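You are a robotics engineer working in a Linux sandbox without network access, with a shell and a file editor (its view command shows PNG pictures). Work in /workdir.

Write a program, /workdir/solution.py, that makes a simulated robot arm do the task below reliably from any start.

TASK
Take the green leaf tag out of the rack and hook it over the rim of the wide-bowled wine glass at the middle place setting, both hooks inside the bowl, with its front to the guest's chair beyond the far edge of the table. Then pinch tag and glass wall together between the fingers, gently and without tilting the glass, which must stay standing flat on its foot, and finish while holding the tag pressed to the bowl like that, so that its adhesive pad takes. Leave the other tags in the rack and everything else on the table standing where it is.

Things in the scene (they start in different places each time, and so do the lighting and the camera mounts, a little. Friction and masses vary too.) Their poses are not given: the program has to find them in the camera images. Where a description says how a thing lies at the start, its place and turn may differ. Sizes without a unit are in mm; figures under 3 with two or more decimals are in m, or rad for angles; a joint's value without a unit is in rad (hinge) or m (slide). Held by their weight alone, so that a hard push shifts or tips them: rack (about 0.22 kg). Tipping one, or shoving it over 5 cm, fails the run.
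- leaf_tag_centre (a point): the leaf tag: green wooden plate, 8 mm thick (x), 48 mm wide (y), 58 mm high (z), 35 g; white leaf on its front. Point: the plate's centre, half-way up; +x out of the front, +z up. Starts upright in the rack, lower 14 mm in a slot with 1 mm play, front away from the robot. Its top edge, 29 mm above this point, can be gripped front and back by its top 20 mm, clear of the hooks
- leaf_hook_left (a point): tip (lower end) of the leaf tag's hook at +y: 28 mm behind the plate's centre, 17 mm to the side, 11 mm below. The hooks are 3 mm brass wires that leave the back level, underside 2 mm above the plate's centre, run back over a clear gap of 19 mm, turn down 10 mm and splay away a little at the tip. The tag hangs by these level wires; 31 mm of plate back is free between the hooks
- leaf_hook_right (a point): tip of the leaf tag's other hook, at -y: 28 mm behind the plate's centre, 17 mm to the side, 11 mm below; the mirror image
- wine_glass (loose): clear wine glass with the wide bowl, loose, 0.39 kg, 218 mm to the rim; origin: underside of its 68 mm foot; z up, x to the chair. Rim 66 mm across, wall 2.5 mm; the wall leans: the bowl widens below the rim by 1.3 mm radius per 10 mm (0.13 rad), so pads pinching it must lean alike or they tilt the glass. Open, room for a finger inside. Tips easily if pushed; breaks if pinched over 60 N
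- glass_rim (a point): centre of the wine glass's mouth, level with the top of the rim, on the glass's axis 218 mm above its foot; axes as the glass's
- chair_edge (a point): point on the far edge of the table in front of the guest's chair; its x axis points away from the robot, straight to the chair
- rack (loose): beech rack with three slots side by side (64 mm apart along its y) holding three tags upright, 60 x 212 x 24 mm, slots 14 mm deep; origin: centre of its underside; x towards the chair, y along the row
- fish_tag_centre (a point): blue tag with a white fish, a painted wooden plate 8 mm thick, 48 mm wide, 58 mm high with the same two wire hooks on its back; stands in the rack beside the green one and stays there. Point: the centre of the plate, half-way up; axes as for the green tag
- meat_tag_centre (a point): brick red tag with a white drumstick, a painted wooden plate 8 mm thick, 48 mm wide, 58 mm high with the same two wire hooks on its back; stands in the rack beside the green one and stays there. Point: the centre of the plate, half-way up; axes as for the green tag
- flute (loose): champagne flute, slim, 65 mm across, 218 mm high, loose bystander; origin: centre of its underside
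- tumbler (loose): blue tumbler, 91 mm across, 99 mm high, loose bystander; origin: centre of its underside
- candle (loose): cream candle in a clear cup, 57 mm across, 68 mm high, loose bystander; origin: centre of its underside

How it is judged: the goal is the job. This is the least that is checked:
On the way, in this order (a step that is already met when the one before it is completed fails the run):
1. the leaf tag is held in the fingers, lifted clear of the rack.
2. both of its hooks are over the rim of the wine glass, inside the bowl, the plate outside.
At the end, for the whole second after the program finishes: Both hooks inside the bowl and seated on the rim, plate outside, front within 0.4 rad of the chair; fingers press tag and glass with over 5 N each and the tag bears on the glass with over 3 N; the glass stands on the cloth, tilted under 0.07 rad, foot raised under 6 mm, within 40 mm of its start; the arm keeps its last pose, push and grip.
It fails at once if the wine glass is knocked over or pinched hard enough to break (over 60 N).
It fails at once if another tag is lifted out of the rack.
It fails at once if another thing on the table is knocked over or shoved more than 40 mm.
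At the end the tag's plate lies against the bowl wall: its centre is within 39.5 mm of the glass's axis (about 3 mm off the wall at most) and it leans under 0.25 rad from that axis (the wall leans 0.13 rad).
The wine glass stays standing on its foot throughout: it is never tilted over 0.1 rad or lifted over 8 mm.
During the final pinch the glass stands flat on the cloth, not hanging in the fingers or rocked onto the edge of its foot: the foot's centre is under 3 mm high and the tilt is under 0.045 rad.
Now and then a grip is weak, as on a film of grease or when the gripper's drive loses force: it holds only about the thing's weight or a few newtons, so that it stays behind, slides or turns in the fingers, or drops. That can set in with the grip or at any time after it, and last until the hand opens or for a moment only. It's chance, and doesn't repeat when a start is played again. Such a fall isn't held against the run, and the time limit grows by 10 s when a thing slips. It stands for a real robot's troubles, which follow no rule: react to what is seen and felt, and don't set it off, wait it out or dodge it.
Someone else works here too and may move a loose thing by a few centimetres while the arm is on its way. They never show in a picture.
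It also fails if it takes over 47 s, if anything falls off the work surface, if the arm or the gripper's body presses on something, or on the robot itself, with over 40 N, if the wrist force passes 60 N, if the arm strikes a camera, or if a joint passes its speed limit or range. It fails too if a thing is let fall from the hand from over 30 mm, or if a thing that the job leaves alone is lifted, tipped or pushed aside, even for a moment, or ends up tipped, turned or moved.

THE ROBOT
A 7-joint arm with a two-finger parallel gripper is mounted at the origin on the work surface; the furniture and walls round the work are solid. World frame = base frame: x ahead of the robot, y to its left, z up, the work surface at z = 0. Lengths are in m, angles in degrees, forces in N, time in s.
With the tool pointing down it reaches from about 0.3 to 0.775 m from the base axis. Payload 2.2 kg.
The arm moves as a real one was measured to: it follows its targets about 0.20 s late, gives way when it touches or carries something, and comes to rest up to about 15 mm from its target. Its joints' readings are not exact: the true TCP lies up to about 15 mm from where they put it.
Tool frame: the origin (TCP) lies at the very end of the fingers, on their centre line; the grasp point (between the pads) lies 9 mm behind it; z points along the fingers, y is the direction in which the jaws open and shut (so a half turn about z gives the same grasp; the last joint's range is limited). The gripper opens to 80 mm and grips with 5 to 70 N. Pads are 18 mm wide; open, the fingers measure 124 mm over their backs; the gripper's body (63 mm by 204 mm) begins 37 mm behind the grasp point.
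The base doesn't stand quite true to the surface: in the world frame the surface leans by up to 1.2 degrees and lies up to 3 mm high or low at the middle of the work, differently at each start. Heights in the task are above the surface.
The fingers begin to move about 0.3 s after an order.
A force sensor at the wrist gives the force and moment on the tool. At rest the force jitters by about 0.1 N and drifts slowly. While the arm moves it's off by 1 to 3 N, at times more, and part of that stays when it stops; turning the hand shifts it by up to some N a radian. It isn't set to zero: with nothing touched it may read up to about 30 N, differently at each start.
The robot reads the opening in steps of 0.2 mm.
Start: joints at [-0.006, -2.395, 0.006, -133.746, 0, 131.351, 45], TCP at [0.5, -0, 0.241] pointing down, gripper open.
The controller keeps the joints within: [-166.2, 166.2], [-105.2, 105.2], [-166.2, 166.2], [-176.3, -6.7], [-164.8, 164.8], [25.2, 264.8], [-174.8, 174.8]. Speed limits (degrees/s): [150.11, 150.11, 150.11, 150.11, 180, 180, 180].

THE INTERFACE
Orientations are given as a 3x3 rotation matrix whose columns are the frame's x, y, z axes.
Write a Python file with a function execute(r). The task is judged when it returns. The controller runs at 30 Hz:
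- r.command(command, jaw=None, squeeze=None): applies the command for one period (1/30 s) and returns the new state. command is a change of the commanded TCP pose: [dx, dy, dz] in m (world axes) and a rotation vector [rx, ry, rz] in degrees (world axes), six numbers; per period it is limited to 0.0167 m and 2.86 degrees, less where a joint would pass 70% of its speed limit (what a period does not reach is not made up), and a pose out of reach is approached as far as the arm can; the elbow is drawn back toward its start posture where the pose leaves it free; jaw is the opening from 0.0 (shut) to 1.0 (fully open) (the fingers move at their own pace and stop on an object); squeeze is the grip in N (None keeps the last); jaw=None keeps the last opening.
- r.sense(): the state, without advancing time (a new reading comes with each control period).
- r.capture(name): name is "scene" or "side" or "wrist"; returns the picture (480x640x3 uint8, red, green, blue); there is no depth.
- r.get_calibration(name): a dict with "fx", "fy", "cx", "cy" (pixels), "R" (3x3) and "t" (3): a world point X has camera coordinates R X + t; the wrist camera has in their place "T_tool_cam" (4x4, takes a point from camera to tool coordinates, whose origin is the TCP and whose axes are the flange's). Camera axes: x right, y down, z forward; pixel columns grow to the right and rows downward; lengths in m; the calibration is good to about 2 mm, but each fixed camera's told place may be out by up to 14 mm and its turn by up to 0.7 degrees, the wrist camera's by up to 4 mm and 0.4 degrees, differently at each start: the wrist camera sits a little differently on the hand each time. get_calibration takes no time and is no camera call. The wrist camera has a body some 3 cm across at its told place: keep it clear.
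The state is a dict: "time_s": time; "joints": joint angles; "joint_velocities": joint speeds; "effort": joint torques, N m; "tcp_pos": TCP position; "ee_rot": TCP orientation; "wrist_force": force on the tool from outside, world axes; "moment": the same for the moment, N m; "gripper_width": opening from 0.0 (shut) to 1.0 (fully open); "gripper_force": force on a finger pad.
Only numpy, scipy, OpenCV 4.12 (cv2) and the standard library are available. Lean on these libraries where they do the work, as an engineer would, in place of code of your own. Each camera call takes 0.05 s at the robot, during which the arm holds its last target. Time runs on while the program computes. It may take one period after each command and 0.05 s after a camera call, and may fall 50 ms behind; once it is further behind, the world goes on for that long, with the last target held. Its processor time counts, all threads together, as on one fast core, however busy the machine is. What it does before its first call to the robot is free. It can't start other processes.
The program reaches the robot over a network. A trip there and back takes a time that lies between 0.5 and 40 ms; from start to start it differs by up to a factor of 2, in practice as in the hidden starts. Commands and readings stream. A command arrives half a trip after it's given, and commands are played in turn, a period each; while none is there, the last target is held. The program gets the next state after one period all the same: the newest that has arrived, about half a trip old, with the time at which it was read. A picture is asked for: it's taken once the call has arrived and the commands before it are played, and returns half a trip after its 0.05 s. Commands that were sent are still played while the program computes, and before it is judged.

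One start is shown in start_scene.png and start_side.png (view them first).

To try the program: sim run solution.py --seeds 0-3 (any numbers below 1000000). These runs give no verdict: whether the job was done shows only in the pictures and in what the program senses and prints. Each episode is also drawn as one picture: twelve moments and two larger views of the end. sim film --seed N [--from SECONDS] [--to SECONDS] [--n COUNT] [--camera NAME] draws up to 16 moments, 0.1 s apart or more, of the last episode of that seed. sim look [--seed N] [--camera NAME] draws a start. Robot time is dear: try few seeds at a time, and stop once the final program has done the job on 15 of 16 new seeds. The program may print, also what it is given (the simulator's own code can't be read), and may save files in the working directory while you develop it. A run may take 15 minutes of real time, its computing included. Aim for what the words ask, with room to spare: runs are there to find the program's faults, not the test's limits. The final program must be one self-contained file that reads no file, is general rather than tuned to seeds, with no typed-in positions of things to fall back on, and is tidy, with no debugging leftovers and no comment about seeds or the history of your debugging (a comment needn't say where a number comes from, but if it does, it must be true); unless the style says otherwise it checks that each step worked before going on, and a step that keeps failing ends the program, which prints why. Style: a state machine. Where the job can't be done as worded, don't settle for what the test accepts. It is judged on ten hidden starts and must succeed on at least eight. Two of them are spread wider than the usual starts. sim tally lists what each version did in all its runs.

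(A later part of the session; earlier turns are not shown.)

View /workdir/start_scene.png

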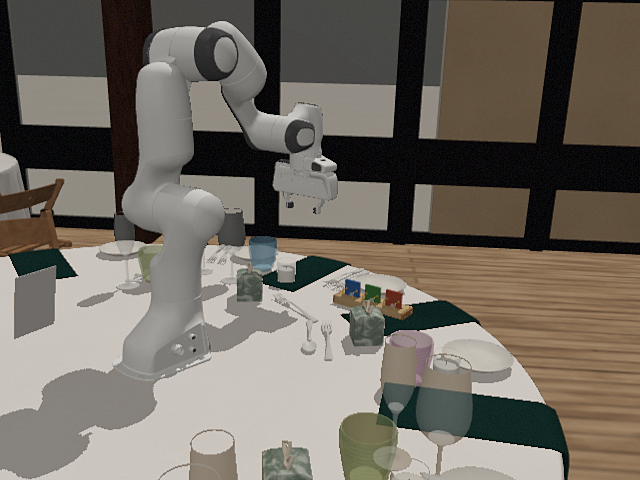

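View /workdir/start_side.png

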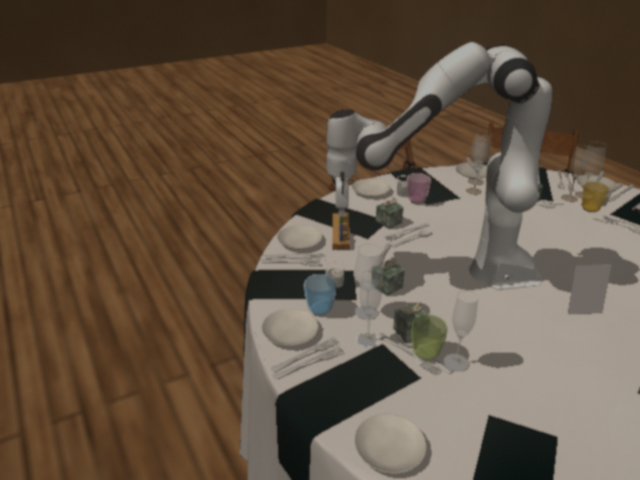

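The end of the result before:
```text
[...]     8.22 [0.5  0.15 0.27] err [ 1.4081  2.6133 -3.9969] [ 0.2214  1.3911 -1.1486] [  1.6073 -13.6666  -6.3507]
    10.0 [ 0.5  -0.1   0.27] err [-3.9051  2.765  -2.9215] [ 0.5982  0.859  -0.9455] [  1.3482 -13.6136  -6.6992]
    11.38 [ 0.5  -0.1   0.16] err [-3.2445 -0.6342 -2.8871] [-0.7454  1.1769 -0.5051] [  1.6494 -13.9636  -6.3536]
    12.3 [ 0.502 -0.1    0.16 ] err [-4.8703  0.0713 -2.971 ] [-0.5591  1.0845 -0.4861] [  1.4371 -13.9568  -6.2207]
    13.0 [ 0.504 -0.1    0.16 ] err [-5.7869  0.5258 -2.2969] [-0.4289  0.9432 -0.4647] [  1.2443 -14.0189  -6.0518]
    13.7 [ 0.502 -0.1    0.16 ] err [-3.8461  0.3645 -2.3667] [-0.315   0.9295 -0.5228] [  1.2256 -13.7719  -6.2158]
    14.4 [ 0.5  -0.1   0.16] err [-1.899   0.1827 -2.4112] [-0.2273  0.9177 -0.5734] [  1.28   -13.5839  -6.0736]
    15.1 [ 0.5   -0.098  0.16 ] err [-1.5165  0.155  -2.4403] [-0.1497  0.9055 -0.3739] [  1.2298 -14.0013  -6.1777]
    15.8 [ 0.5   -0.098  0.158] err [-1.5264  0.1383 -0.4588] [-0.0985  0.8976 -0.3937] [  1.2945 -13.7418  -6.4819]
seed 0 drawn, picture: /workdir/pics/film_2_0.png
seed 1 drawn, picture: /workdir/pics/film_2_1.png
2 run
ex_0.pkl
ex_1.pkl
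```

```bash
cd /workdir; python3 -c "
import cv2,numpy as np,pickle
for k in (0,1):
  cal,sh,log=pickle.load(open(f'data/ex_{k}.pkl','rb'))
  im=[s['wrist'][:,:,::-1] for s in sh[1:7]]
  cv2.imwrite('ab'[k]+'.png',np.vstack([np.hstack(im[i*3:i*3+3]) for i in range(2)]))
"
```

View /workdir/a.png

View /workdir/b.png

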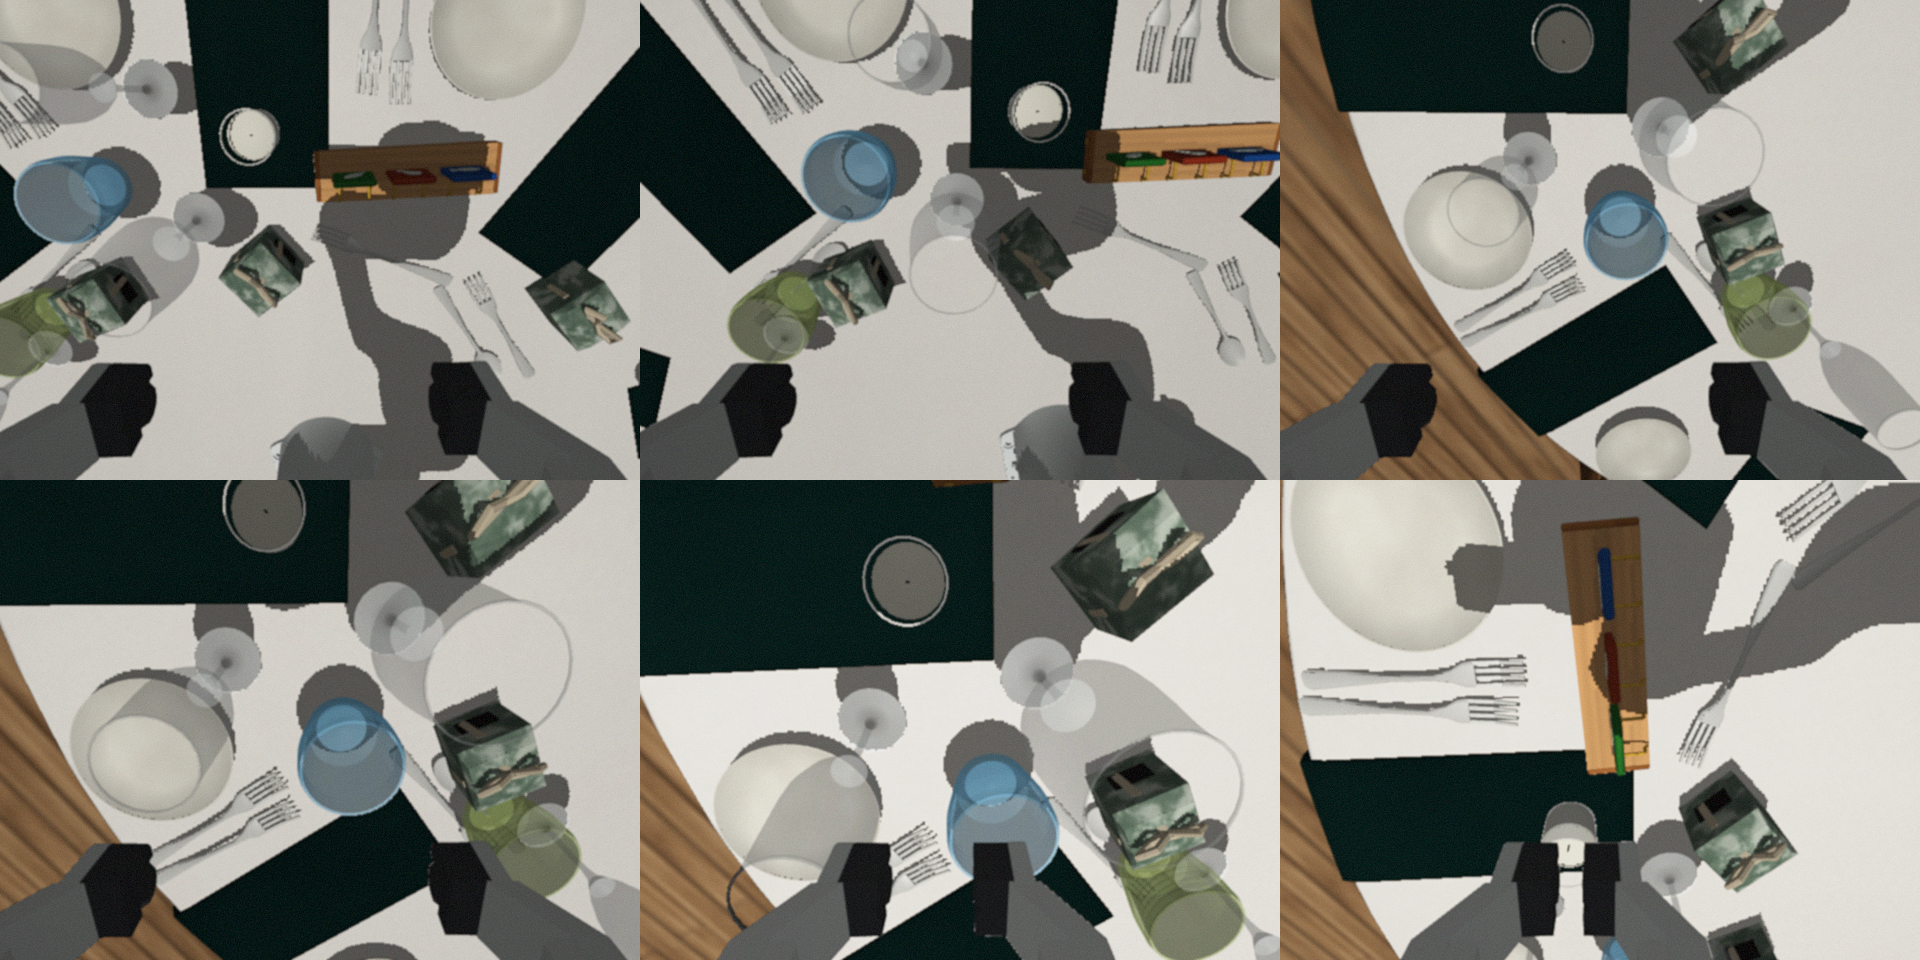

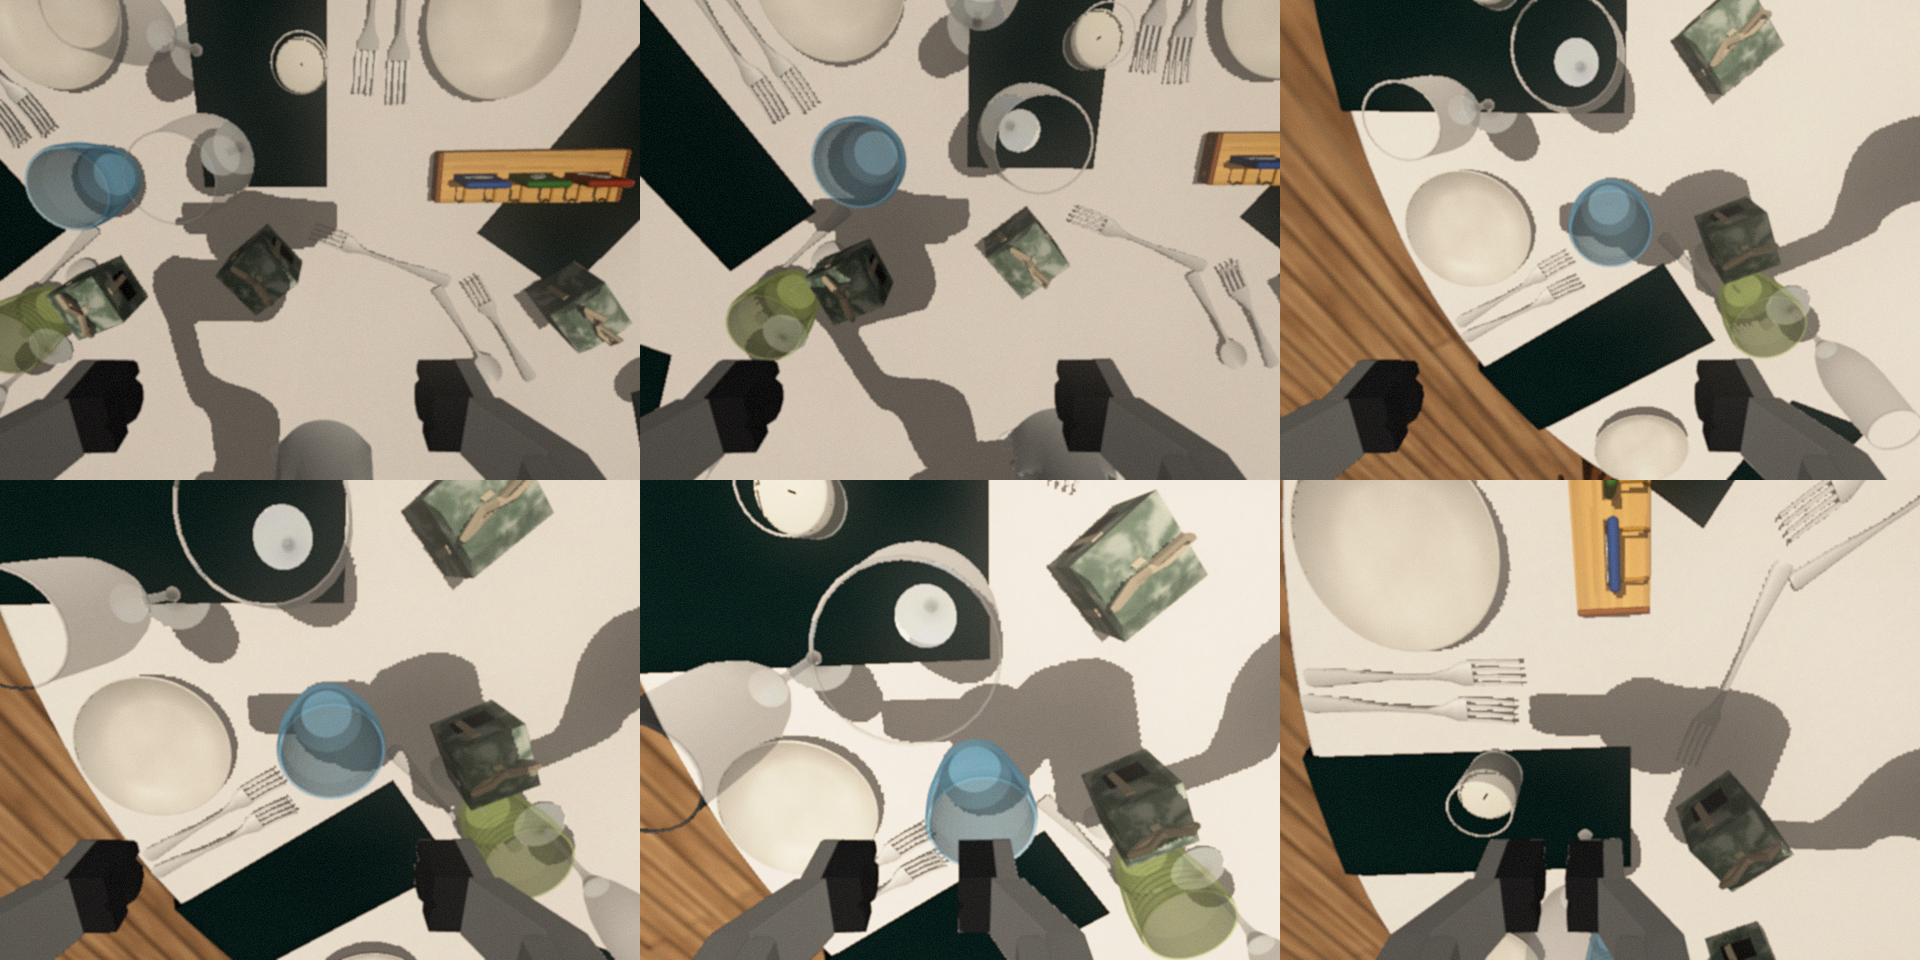

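```bash
cd /workdir; cat > dev/kin.py <<'E'
import numpy as np
from scipy.spatial.transform import Rotation as Ro
A=[0,0,0,.0825,-.0825,0,.088];Dd=[.333,0,.316,0,.384,0,0];AL=np.array([0,-1,1,1,-1,1,1])*np.pi/2
def fk(q,L=.107+.1124):
    T=np.eye(4);ax=[];o=[]
    for a,d,al,t in zip(A,Dd,AL,q):
        c,s,ca,sa=np.cos(t),np.sin(t),np.cos(al),np.sin(al)
        T=T@np.array([[c,-s,0,a],[s*ca,c*ca,-sa,-sa*d],[s*sa,c*sa,ca,ca*d],[0,0,0,1]]);ax.append(T[:3,2]);o.append(T[:3,3])
    p=T[:3,3]+L*T[:3,2];R=T[:3,:3]@Ro.from_euler('z',-45,degrees=True).as_matrix()
    J=np.array([np.r_[np.cross(a,p-b),a] for a,b in zip(ax,o)]).T
    return p,R,J
E
cat > dev/an.py <<'E'
import sys;sys.path.insert(0,'dev')
from kin import *
import pickle
np.set_printoptions(precision=3,suppress=True,linewidth=200)
cal,sh,log=pickle.load(open('data/ex_0.pkl','rb'))
s=log[0][2];p,R,J=fk(np.radians(s['joints']));print(p,s['tcp_pos'],(p-s['tcp_pos'])*1e3,R-s['ee_rot'])
E=[];Q=[];t=[];F=[]
for P,Rc,s in log:
    p,R,J=fk(np.radians(s['joints']))
    e=np.r_[P-s['tcp_pos'],Ro.from_matrix(Rc@s['ee_rot'].T).as_rotvec()]
    E.append(np.degrees(np.linalg.pinv(J)@e));Q.append(s['joints']);t.append(s['time_s']);F.append(s['wrist_force'])
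E=np.array(E);Q=np.array(Q)
for i in range(0,len(log),4): print(round(t[i],2),E[i],log[i][2]['joint_velocities'].round(1),F[i].round(1),round(log[i][2]['gripper_width']*80,1))
E
python3 dev/an.py; python3 -c "import matplotlib" ; python3 -c "
import cv2,numpy as np,pickle
c0,s0,_=pickle.load(open('data/ex_0.pkl','rb'));c1,s1,_=pickle.load(open('data/ex_1.pkl','rb'))
z=lambda im,x,y:cv2.resize(im[y:y+213,x:x+213,::-1],(640,640),interpolation=cv2.INTER_CUBIC)
cv2.imwrite('a.png',np.vstack([np.hstack([z(s0[2]['wrist'],210,150),z(s0[4]['wrist'],380,70),z(s1[5]['wrist'],160,55)]),np.hstack([z(s0[6]['wrist'],220,130),z(s0[6]['wrist'],180,266),z(s0[7]['wrist'],220,200)])]))
"
```

View /workdir/a.png

```text
[0.5   0.    0.241] [0.5   0.    0.241] [-0.  -0.  -0.2] [[ 0.  0.  0.]
 [ 0. -0. -0.]
 [-0. -0.  0.]]
0.24 [-0.    -0.057 -0.     0.018 -0.    -0.075 -0.   ] [ 0.  -0.   0.   0.1 -0.  -0.1 -0. ] [  7.7  14.7 -24.8] 80.0
0.38 [ 0.    -1.295  0.     0.414  0.    -1.705  0.   ] [ 0. -0.  0. -0. -0. -0.  0.] [  7.6  14.7 -24.6] 80.0
0.51 [ 0.    -3.692  0.     1.204  0.001 -4.924 -0.   ] [ 0.  -2.4 -0.   0.9 -0.  -3.3 -0. ] [  7.6  14.9 -25.8] 80.0
0.64 [ 0.    -5.8    0.     1.941  0.001 -7.597 -0.001] [  0.1 -11.3  -0.    7.8  -0.1 -20.2   0. ] [  7.4  15.8 -25.9] 80.0
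0.78 [ 0.    -6.328 -0.     2.559  0.002 -8.69  -0.001] [ -0.  -19.2   0.   13.2  -0.  -31.6   0. ] [  6.3  15.1 -24.8] 80.0
0.91 [ 0.    -5.308 -0.     3.168  0.001 -8.458 -0.001] [ -0.  -21.7   0.1  16.   -0.  -35.7   0. ] [  7.5  14.2 -26.1] 80.0
1.04 [ 0.    -3.474 -0.001  3.429  0.002 -7.159 -0.001] [  0.  -18.8   0.   16.5   0.  -32.9   0. ] [  7.8  15.6 -23.8] 80.0
1.18 [ 0.    -1.542 -0.     2.828  0.001 -4.89  -0.001] [  0.  -12.9   0.   14.1   0.  -25.1   0. ] [  7.6  14.2 -24. ] 80.0
1.31 [ 0.    -0.121 -0.001  1.539  0.002 -2.389 -0.001] [ -0.   -6.2  -0.    7.8  -0.  -12.7   0. ] [  6.1  15.3 -24. ] 80.0
1.44 [ 0.     0.31  -0.001  1.003  0.002 -1.477 -0.002] [ 0.  -0.2  0.   1.3 -0.  -2.4 -0. ] [  7.4  14.9 -24.6] 80.0
1.57 [ 0.     0.311 -0.001  0.978  0.001 -1.32  -0.001] [-0.   0.   0.  -0.   0.  -0.7  0. ] [  7.6  15.2 -25.1] 80.0
1.71 [ 0.     0.311 -0.001  0.978  0.001 -1.276 -0.002] [-0.  -0.  -0.   0.  -0.  -0.2 -0. ] [  7.8  15.1 -25. ] 80.0
1.93 [ 0.371  0.14   0.562  0.807  0.143 -1.264  0.869] [ 0.  -0.   0.   0.   0.  -0.1  0. ] [  8.1  15.2 -25.2] 80.0
2.06 [ 1.273 -0.292  1.946  0.378  0.532 -1.23   3.123] [ 0.  -0.   3.7  0.  -0.  -0.5  0.1] [  7.8  14.3 -25.2] 80.0
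2.19 [ 2.136 -0.697  3.227 -0.002  1.132 -1.187  5.37 ] [ 5.3 -0.  10.4  0.1  0.1 -0.5 13.4] [  7.1  13.5 -25. ] 80.0
2.33 [ 2.529 -0.64   3.763  0.117  1.548 -1.198  6.378] [11.7  0.  15.3 -0.1  2.8  0.  23.8] [  8.   15.  -24.4] 80.0
2.46 [ 2.425 -0.019  3.629  0.822  1.63  -1.233  6.349] [14.6  0.  16.7 -0.   3.3  0.  28.1] [  7.6  14.9 -25.6] 80.0
2.59 [ 1.973  0.896  3.011  1.806  1.514 -1.254  5.519] [14.5 -0.1 14.8  0.3  2.6 -0.  27.3] [  6.6  15.1 -25. ] 80.0
2.73 [ 1.247  1.571  1.959  2.402  1.275 -1.249  3.946] [12.6  1.7 10.6  2.8  1.3  0.  22.3] [  7.9  16.2 -26.4] 80.0
2.86 [ 0.381  1.467  0.595  2.163  1.048 -1.213  1.831] [ 9.1  3.   4.4  3.5  0.  -0.  13.7] [  7.1  15.4 -24.6] 80.0
2.99 [ 0.001  1.142 -0.027  1.817  0.931 -1.191  0.808] [ 2.6  2.1  0.   1.8 -0.  -0.   3.6] [  7.3  15.2 -25. ] 80.0
3.12 [ 0.004  0.923 -0.062  1.649  0.914 -1.19   0.652] [ 0.   1.2 -1.1  0.8  0.   0.1  0. ] [  7.9  15.2 -25.3] 80.0
3.26 [ 0.077  0.818  0.031  1.577  0.872 -1.191  0.688] [ 2.   0.5 -2.8  0.3  0.   0.  -0. ] [  7.9  14.9 -24.8] 80.0
3.47 [-0.002  0.889  0.202  1.647  0.753 -1.196  1.795] [ 2.3  0.  -2.   0.1 -0.  -0.   0.4] [  7.2  15.  -24.9] 80.0
3.6 [-0.357  1.28   0.6    2.046  0.717 -1.231  5.542] [ 1.9  0.3 -1.6  0.4 -0.  -0.  10.4] [  7.   15.  -25.4] 80.0
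3.73 [-0.748  1.798  1.067  2.567  0.678 -1.276  9.891] [ 0.8  1.7 -0.2  2.  -0.  -0.  29.6] [  7.5  14.8 -25.1] 80.0
3.87 [-1.054  2.276  1.467  3.054  0.612 -1.324 13.733] [ 0.7  3.6 -0.1  3.8 -0.1 -0.  48.5] [  7.9  14.9 -25.3] 80.0
4.0 [-1.213  2.638  1.768  3.441  0.492 -1.374 16.742] [ 0.6  5.4 -0.   5.5 -0.  -0.  64. ] [  6.7  15.4 -25.1] 80.0
4.13 [-1.227  2.86   1.939  3.708  0.331 -1.431 18.78 ] [-0.   6.7  1.   6.8  0.   0.  75.4] [  8.   12.3 -25.1] 80.0
4.27 [-1.163  2.949  1.921  3.857  0.146 -1.501 19.724] [-0.   7.5  2.1  7.7  0.   0.  82.7] [  8.4  13.5 -24.6] 80.0
4.4 [-1.038  2.92   1.751  3.887 -0.054 -1.581 19.561] [ 0.   7.9  2.2  8.1 -0.1 -0.  84.9] [  7.2  14.8 -24.9] 80.0
4.53 [-0.844  2.777  1.514  3.795 -0.251 -1.664 18.341] [-0.   7.8  1.8  8.   0.   0.  81.8] [  8.8  15.2 -25.6] 80.0
4.67 [-0.596  2.52   1.255  3.566 -0.418 -1.704 16.075] [ 0.   7.3  1.2  7.7  0.1 -0.6 74. ] [  8.4  13.  -25.7] 80.0
4.8 [-0.331  2.147  0.988  3.185 -0.535 -1.66  12.744] [ 0.9  6.3 -0.   6.9  0.  -0.9 61.6] [  8.   13.5 -25.6] 80.0
4.93 [-0.107  1.656  0.687  2.657 -0.599 -1.584  8.302] [ 1.2  4.9 -0.   5.4  0.  -0.9 44.8] [  9.1  14.7 -24.8] 80.0
5.07 [ 0.023  1.147  0.397  2.104 -0.612 -1.504  3.851] [ 1.3  3.  -0.   3.3  0.  -0.7 23.2] [  8.7  13.1 -25.6] 80.0
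5.2 [ 0.034  0.881  0.249  1.813 -0.62  -1.443  1.972] [ 1.7  1.1 -0.9  1.4  0.  -0.5  7.7] [  8.1  13.1 -25.3] 80.0
5.33 [ 0.039  0.808  0.209  1.713 -0.642 -1.399  1.385] [ 2.7  0.1 -2.6  0.4 -0.  -0.3  2.3] [  8.3  13.5 -25. ] 80.0
5.47 [ 0.055  0.809  0.216  1.686 -0.672 -1.371  1.228] [ 2.9  0.  -3.1  0.1  0.  -0.1  0.7] [  8.2  13.5 -24.8] 80.0
5.67 [ 0.072  0.951  0.24   0.747 -0.725 -0.29   1.184] [ 1.8  0.  -1.7  0.  -0.   0.   0.3] [  8.6  13.5 -24.8] 80.0
5.81 [ 0.09   1.172  0.266 -1.572 -0.774  2.378  1.164] [ 2.4  2.6 -2.2 -0.  -0.   0.1  0.4] [  8.4  13.8 -24.4] 80.0
5.94 [ 0.12   1.195  0.287 -4.037 -0.847  5.467  1.136] [ 2.6  5.3 -2.4 -8.3 -0.1 10.2  0.4] [  9.2  13.6 -23.7] 80.0
6.08 [ 0.148  1.245  0.294 -4.777 -0.978  6.566  1.176] [  2.6   8.1  -2.3 -16.9  -0.   22.7   0.3] [  8.4  14.6 -24. ] 80.0
6.21 [ 0.165  1.109  0.267 -3.952 -1.098  5.879  1.256] [  2.6   9.8  -2.2 -17.8  -0.7  25.4   0.4] [  7.7  12.9 -24.7] 80.0
6.34 [ 0.168  0.47   0.212 -2.26  -1.096  3.802  1.301] [  2.5   8.6  -2.1 -13.4  -0.9  20.2   0.5] [  8.   13.3 -25.3] 80.0
6.47 [ 0.163 -0.345  0.168 -0.879 -1.043  1.805  1.31 ] [ 2.4  4.3 -2.1 -5.8 -0.4  9.   0.1] [  7.8  13.9 -25.7] 80.0
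6.61 [ 0.159 -0.576  0.154 -0.5   -1.034  1.211  1.312] [ 2.1 -0.2 -2.  -0.4 -0.1  1.1  0.1] [  8.1  13.7 -25.4] 80.0
6.74 [ 0.15  -0.574  0.146 -0.498 -1.04   1.094  1.304] [ 2.  -0.  -1.9  0.   0.   0.4  0.1] [  8.3  14.  -24.9] 80.0
6.96 [ 0.135 -0.58   0.13  -0.529 -1.044  1.082  1.276] [ 1.8  0.  -1.7 -0.  -0.  -0.  -0. ] [  8.2  14.  -25.1] 80.0
7.09 [-0.128 -0.717 -0.131 -1.191 -1.035  1.594  0.733] [ 1.   0.  -1.2 -0.  -0.   0.1 -0. ] [  7.9  14.2 -25.1] 80.0
7.22 [-0.54  -0.969 -0.542 -2.368 -0.982  2.468 -0.302] [ 0.2  0.  -3.2 -2.1 -0.7  2.4  0. ] [  8.4  14.5 -24.7] 80.0
7.36 [-0.838 -1.209 -0.837 -3.219 -0.857  3.056 -1.539] [ 0.  -0.  -6.4 -6.7 -1.2  6.4 -0. ] [  8.7  13.9 -24.3] 73.0
7.49 [-0.935 -1.338 -0.932 -3.377 -0.74   3.148 -2.376] [-0.   0.1 -8.3 -9.3 -0.7  8.7 -5.6] [  8.3  14.4 -24. ] 60.3
7.62 [-0.787 -1.352 -0.784 -2.92  -0.721  2.762 -2.266] [-1.7 -0.  -6.9 -9.1 -0.2  8.5 -7.9] [  8.1  13.9 -26. ] 47.1
7.76 [-0.374 -1.313 -0.373 -2.012 -0.728  1.969 -1.499] [-2.4 -0.  -4.4 -6.7 -0.   6.2 -6.5] [  8.3  13.8 -24.7] 33.7
7.89 [-0.064 -1.301 -0.064 -1.381 -0.728  1.399 -0.893] [-0.7  0.  -1.5 -2.6  0.   2.5 -2.4] [  8.8  13.5 -24.8] 24.9
8.03 [-0.02  -1.301 -0.02  -1.232 -0.728  1.234 -0.775] [-0.   0.  -0.1 -0.2 -0.   0.4 -0.1] [  8.4  13.7 -25. ] 24.1
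8.16 [-0.02  -1.293 -0.02  -1.231 -0.728  1.206 -0.77 ] [ 0.  -0.1  0.  -0.  -0.   0.1 -0. ] [  8.4  13.8 -24.9] 24.1
8.37 [-0.136 -1.383 -0.136 -1.359 -0.73   1.223 -1.   ] [ 0.1 -0.   0.  -0.1 -0.   0.   0. ] [  8.5  13.5 -25. ] 24.1
8.5 [-0.972 -2.131 -0.97  -2.276 -0.746  1.377 -2.634] [ 0.1 -0.4 -1.1 -0.6 -0.1  0.1 -1.7] [  8.6  14.3 -24.8] 24.1
8.63 [-2.145 -3.184 -2.153 -3.524 -0.751  1.586 -4.883] [ -2.8  -3.   -7.1  -4.1  -0.8   0.7 -10.2] [  8.4  13.8 -25.9] 23.9
8.77 [-3.015 -3.845 -3.083 -4.246 -0.811  1.712 -6.634] [-10.5  -5.8 -12.4  -7.4  -1.3   1.  -21.6] [  9.9  14.8 -25.4] 14.0
8.9 [-3.394 -3.743 -3.56  -4.067 -0.961  1.69  -7.523] [-16.3  -6.9 -16.2  -8.   -1.6   1.  -30.2] [  8.6  13.1 -25.4] 8.4
9.03 [-3.38  -2.969 -3.635 -3.139 -1.082  1.541 -7.669] [-19.   -5.8 -17.6  -6.1  -1.7   0.8 -34.3] [  8.5  12.5 -22.4] 8.0
9.17 [-3.057 -1.877 -3.351 -1.887 -1.064  1.331 -7.189] [-19.3  -2.9 -16.7  -2.7  -1.3   0.5 -34.4] [  8.9  13.  -25.4] 8.0
9.3 [-2.435 -0.905 -2.698 -0.789 -0.924  1.115 -6.063] [-18.1   0.1 -13.8  -0.   -0.4   1.  -31.4] [  8.2  12.5 -25.7] 8.0
9.43 [-1.505 -0.224 -1.682  0.014 -0.767  0.877 -4.222] [-15.2   0.1  -9.3   0.    0.    1.  -24.7] [  8.4  13.6 -23.9] 8.0
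9.57 [-0.397 -0.026 -0.455  0.237 -0.637  0.752 -1.914] [-10.7   0.   -3.1  -0.1   0.    0.6 -14.3] [  8.6  12.1 -24.7] 8.0
9.7 [ 0.093 -0.012  0.091  0.244 -0.579  0.719 -0.823] [-2.6 -0.   0.1  0.  -0.   0.1 -3.5] [  8.3  12.6 -25. ] 8.0
9.83 [ 0.087 -0.012  0.092  0.244 -0.571  0.707 -0.688] [-0.1 -0.   1.8  0.   0.   0.1 -0. ] [  8.5  13.3 -24.7] 8.0
9.97 [-0.025 -0.008 -0.023  0.244 -0.556  0.701 -0.701] [-2.2  0.   3.4 -0.  -0.1  0.1  0. ] [  7.8  13.4 -25.1] 8.0
10.18 [-0.059  0.363 -0.075 -0.093 -0.435  1.395 -0.796] [-2.5  0.   2.1 -0.  -0.   0.1  0. ] [  8.4  13.5 -24.7] 8.0
10.31 [-0.041  1.717 -0.104 -1.359 -0.131  3.912 -1.036] [-2.8  1.1  2.5 -0.3 -0.   3.3  0. ] [  8.3  13.1 -24.5] 8.0
10.44 [-0.032  3.29  -0.137 -2.608  0.309  6.412 -1.361] [-3.1  7.3  2.9 -6.9 -0.1 16.1 -0.3] [  8.1  14.7 -23.6] 9.7
10.57 [-0.048  4.398 -0.117 -2.681  0.865  7.462 -1.651] [ -3.2  15.8   3.  -11.4   0.   26.7  -1. ] [  8.3  13.1 -23.4] 21.2
10.71 [-0.122  4.522 -0.008 -1.841  1.439  6.868 -1.876] [ -3.2  21.3   3.3 -10.2  -0.   29.7  -1.2] [  8.7  12.6 -23.7] 34.4
10.84 [-0.247  3.256  0.15  -0.793  1.781  4.792 -1.968] [-3.3 21.1  3.5 -5.9  0.7 24.9 -1.1] [  8.   12.8 -26.5] 39.7
10.97 [-0.334  1.012  0.236 -0.173  1.652  2.194 -1.855] [-3.  14.4  3.2 -1.1  0.9 13.5 -0.8] [  8.6  13.1 -25.8] 39.9
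11.11 [-0.361 -0.176  0.267 -0.14   1.551  1.13  -1.787] [-2.7  3.6  2.6 -0.1 -0.   3.6 -0. ] [  8.1  13.1 -26.1] 39.9
11.24 [-0.347 -0.293  0.268 -0.14   1.485  0.925 -1.742] [-2.6 -0.1  2.4  0.   0.   0.5  0. ] [  8.1  13.6 -25.5] 39.9
11.38 [-0.33  -0.297  0.263 -0.14   1.421  0.869 -1.696] [-2.3 -0.   2.3 -0.   0.   0.1  0. ] [  7.8  13.3 -25.4] 39.9
11.73 [-0.296 -0.1    0.271  0.15   1.351  0.76  -1.614] [-0.5 -0.   0.5 -0.  -0.   0.1 -0. ] [  8.2  13.5 -25.2] 39.9
11.87 [-0.298 -0.03   0.262  0.251  1.331  0.71  -1.589] [-1.5  0.   1.6  0.   0.   0.2 -0.1] [  7.8  13.4 -25.1] 39.9
12.0 [-0.304 -0.033  0.238  0.251  1.28   0.688 -1.553] [-1.8 -0.   1.9  0.  -0.   0.  -0.1] [  8.4  13.5 -25.2] 39.9
12.13 [-0.297 -0.036  0.226  0.251  1.226  0.68  -1.514] [-1.9 -0.   1.9 -0.   0.   0.  -0. ] [  8.2  13.5 -25.4] 39.9
12.27 [-0.286 -0.039  0.219  0.251  1.172  0.676 -1.476] [-1.8 -0.   1.8 -0.   0.   0.  -0. ] [  8.2  13.3 -25.2] 39.9
12.4 [-0.266  0.096  0.225  0.446  1.139  0.614 -1.431] [-1.7  0.   1.7  0.  -0.  -0.   0. ] [  8.1  13.7 -25.1] 39.9
12.53 [-0.251  0.231  0.227  0.636  1.107  0.549 -1.386] [-1.6 -0.   1.7  0.2  0.   0.1 -0. ] [  8.3  14.  -25.1] 39.9
12.67 [-0.255  0.23   0.207  0.574  1.059  0.55  -1.352] [-1.4 -0.   1.7  0.5  0.  -0.  -0. ] [  8.1  13.5 -25.2] 39.9
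12.8 [-0.254  0.229  0.192  0.531  1.014  0.549 -1.32 ] [-1.4  0.   1.5  0.2  0.   0.  -0. ] [  8.5  14.  -25. ] 39.9
12.93 [-0.247  0.227  0.184  0.524  0.972  0.55  -1.289] [-1.4  0.   1.4  0.  -0.  -0.   0. ] [  8.3  13.9 -25.1] 39.9
13.07 [-0.243  0.154  0.173  0.423  0.924  0.58  -1.266] [-1.3  0.   1.3  0.   0.  -0.  -0. ] [  8.8  13.8 -25. ] 39.9
13.2 [-0.248 -0.051  0.15   0.134  0.865  0.666 -1.257] [-1.3  0.   1.2  0.   0.   0.   0. ] [  8.6  13.8 -24.9] 39.9
13.33 [-0.233 -0.053  0.154  0.134  0.83   0.665 -1.232] [-1.3 -0.   1.1 -0.   0.   0.   0. ] [  8.3  13.7 -25.1] 39.9
13.47 [-0.217 -0.054  0.157  0.134  0.795  0.665 -1.207] [-1.3  0.1  1.2  0.   0.  -0.   0. ] [  8.3  13.9 -25.1] 39.9
13.6 [-0.21  -0.055  0.153  0.134  0.763  0.665 -1.183] [-1.1  0.   1.1  0.   0.   0.   0. ] [  8.2  13.6 -25. ] 39.9
13.73 [-0.208 -0.077  0.144  0.105  0.731  0.674 -1.164] [-1.   0.   1.1 -0.   0.  -0.1 -0. ] [  8.4  13.7 -24.8] 39.9
13.87 [-0.221 -0.311  0.12  -0.227  0.684  0.772 -1.167] [-1.   0.1  1.   0.  -0.   0.  -0. ] [  8.3  13.6 -24.9] 39.9
14.0 [-0.21  -0.332  0.121 -0.256  0.656  0.781 -1.15 ] [-1.1  0.   0.8  0.   0.   0.   0. ] [  8.3  13.8 -24.8] 39.9
14.13 [-0.195 -0.334  0.128 -0.256  0.629  0.781 -1.131] [-1.   0.   0.8 -0.  -0.  -0.   0. ] [  8.3  13.8 -25. ] 39.9
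14.27 [-0.187 -0.334  0.127 -0.256  0.605  0.781 -1.114] [-0.9  0.   0.8 -0.  -0.   0.   0. ] [  8.   13.5 -24.8] 39.9
14.4 [-0.184 -0.335  0.122 -0.256  0.581  0.781 -1.097] [-0.8  0.   0.8 -0.  -0.  -0.   0. ] [  8.4  13.6 -25.1] 39.9
14.53 [-0.086 -0.376  0.182 -0.313  0.544  0.796 -0.908] [-0.8 -0.   0.8 -0.  -0.   0.   0. ] [  8.5  13.7 -24.7] 39.9
14.67 [-0.073 -0.391  0.176 -0.332  0.518  0.802 -0.832] [-0.3 -0.   1.1  0.   0.  -0.  -0.1] [  8.3  13.5 -24.9] 39.9
14.8 [-0.128 -0.391  0.115 -0.332  0.5    0.802 -0.82 ] [-0.2  0.   0.9  0.   0.  -0.  -0. ] [  8.3  13.6 -25. ] 39.9
14.93 [-0.151 -0.391  0.087 -0.332  0.485  0.802 -0.809] [-0.6 -0.   0.6 -0.  -0.  -0.   0. ] [  8.5  13.5 -25.1] 39.9
15.07 [-0.144 -0.392  0.088 -0.332  0.468  0.802 -0.796] [-0.7  0.   0.6  0.   0.  -0.  -0. ] [  8.3  13.6 -25. ] 39.9
15.2 [-0.135 -0.271  0.094 -0.353  0.457  0.943 -0.788] [-0.6  0.1  0.5  0.1  0.   0.   0. ] [  8.2  13.3 -24.9] 39.9
15.33 [-0.131 -0.151  0.095 -0.374  0.448  1.085 -0.781] [-0.6  0.   0.6  0.   0.  -0.  -0. ] [  8.4  13.5 -24.9] 39.9
15.47 [-0.129 -0.152  0.092 -0.374  0.432  1.085 -0.77 ] [-0.5 -0.   0.5  0.  -0.   0.  -0. ] [  8.4  13.4 -25. ] 39.9
15.6 [-0.127 -0.152  0.089 -0.374  0.417  1.085 -0.759] [-0.5 -0.   0.5  0.  -0.  -0.   0. ] [  8.2  13.1 -24.8] 39.9
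15.73 [-0.124 -0.152  0.087 -0.374  0.403  1.085 -0.749] [-0.5 -0.   0.4  0.  -0.  -0.1  0. ] [  8.4  13.5 -25. ] 39.9
Traceback (most recent call last):
  File "<string>", line 1, in <module>
    import matplotlib
ModuleNotFoundError: No module named 'matplotlib'
```

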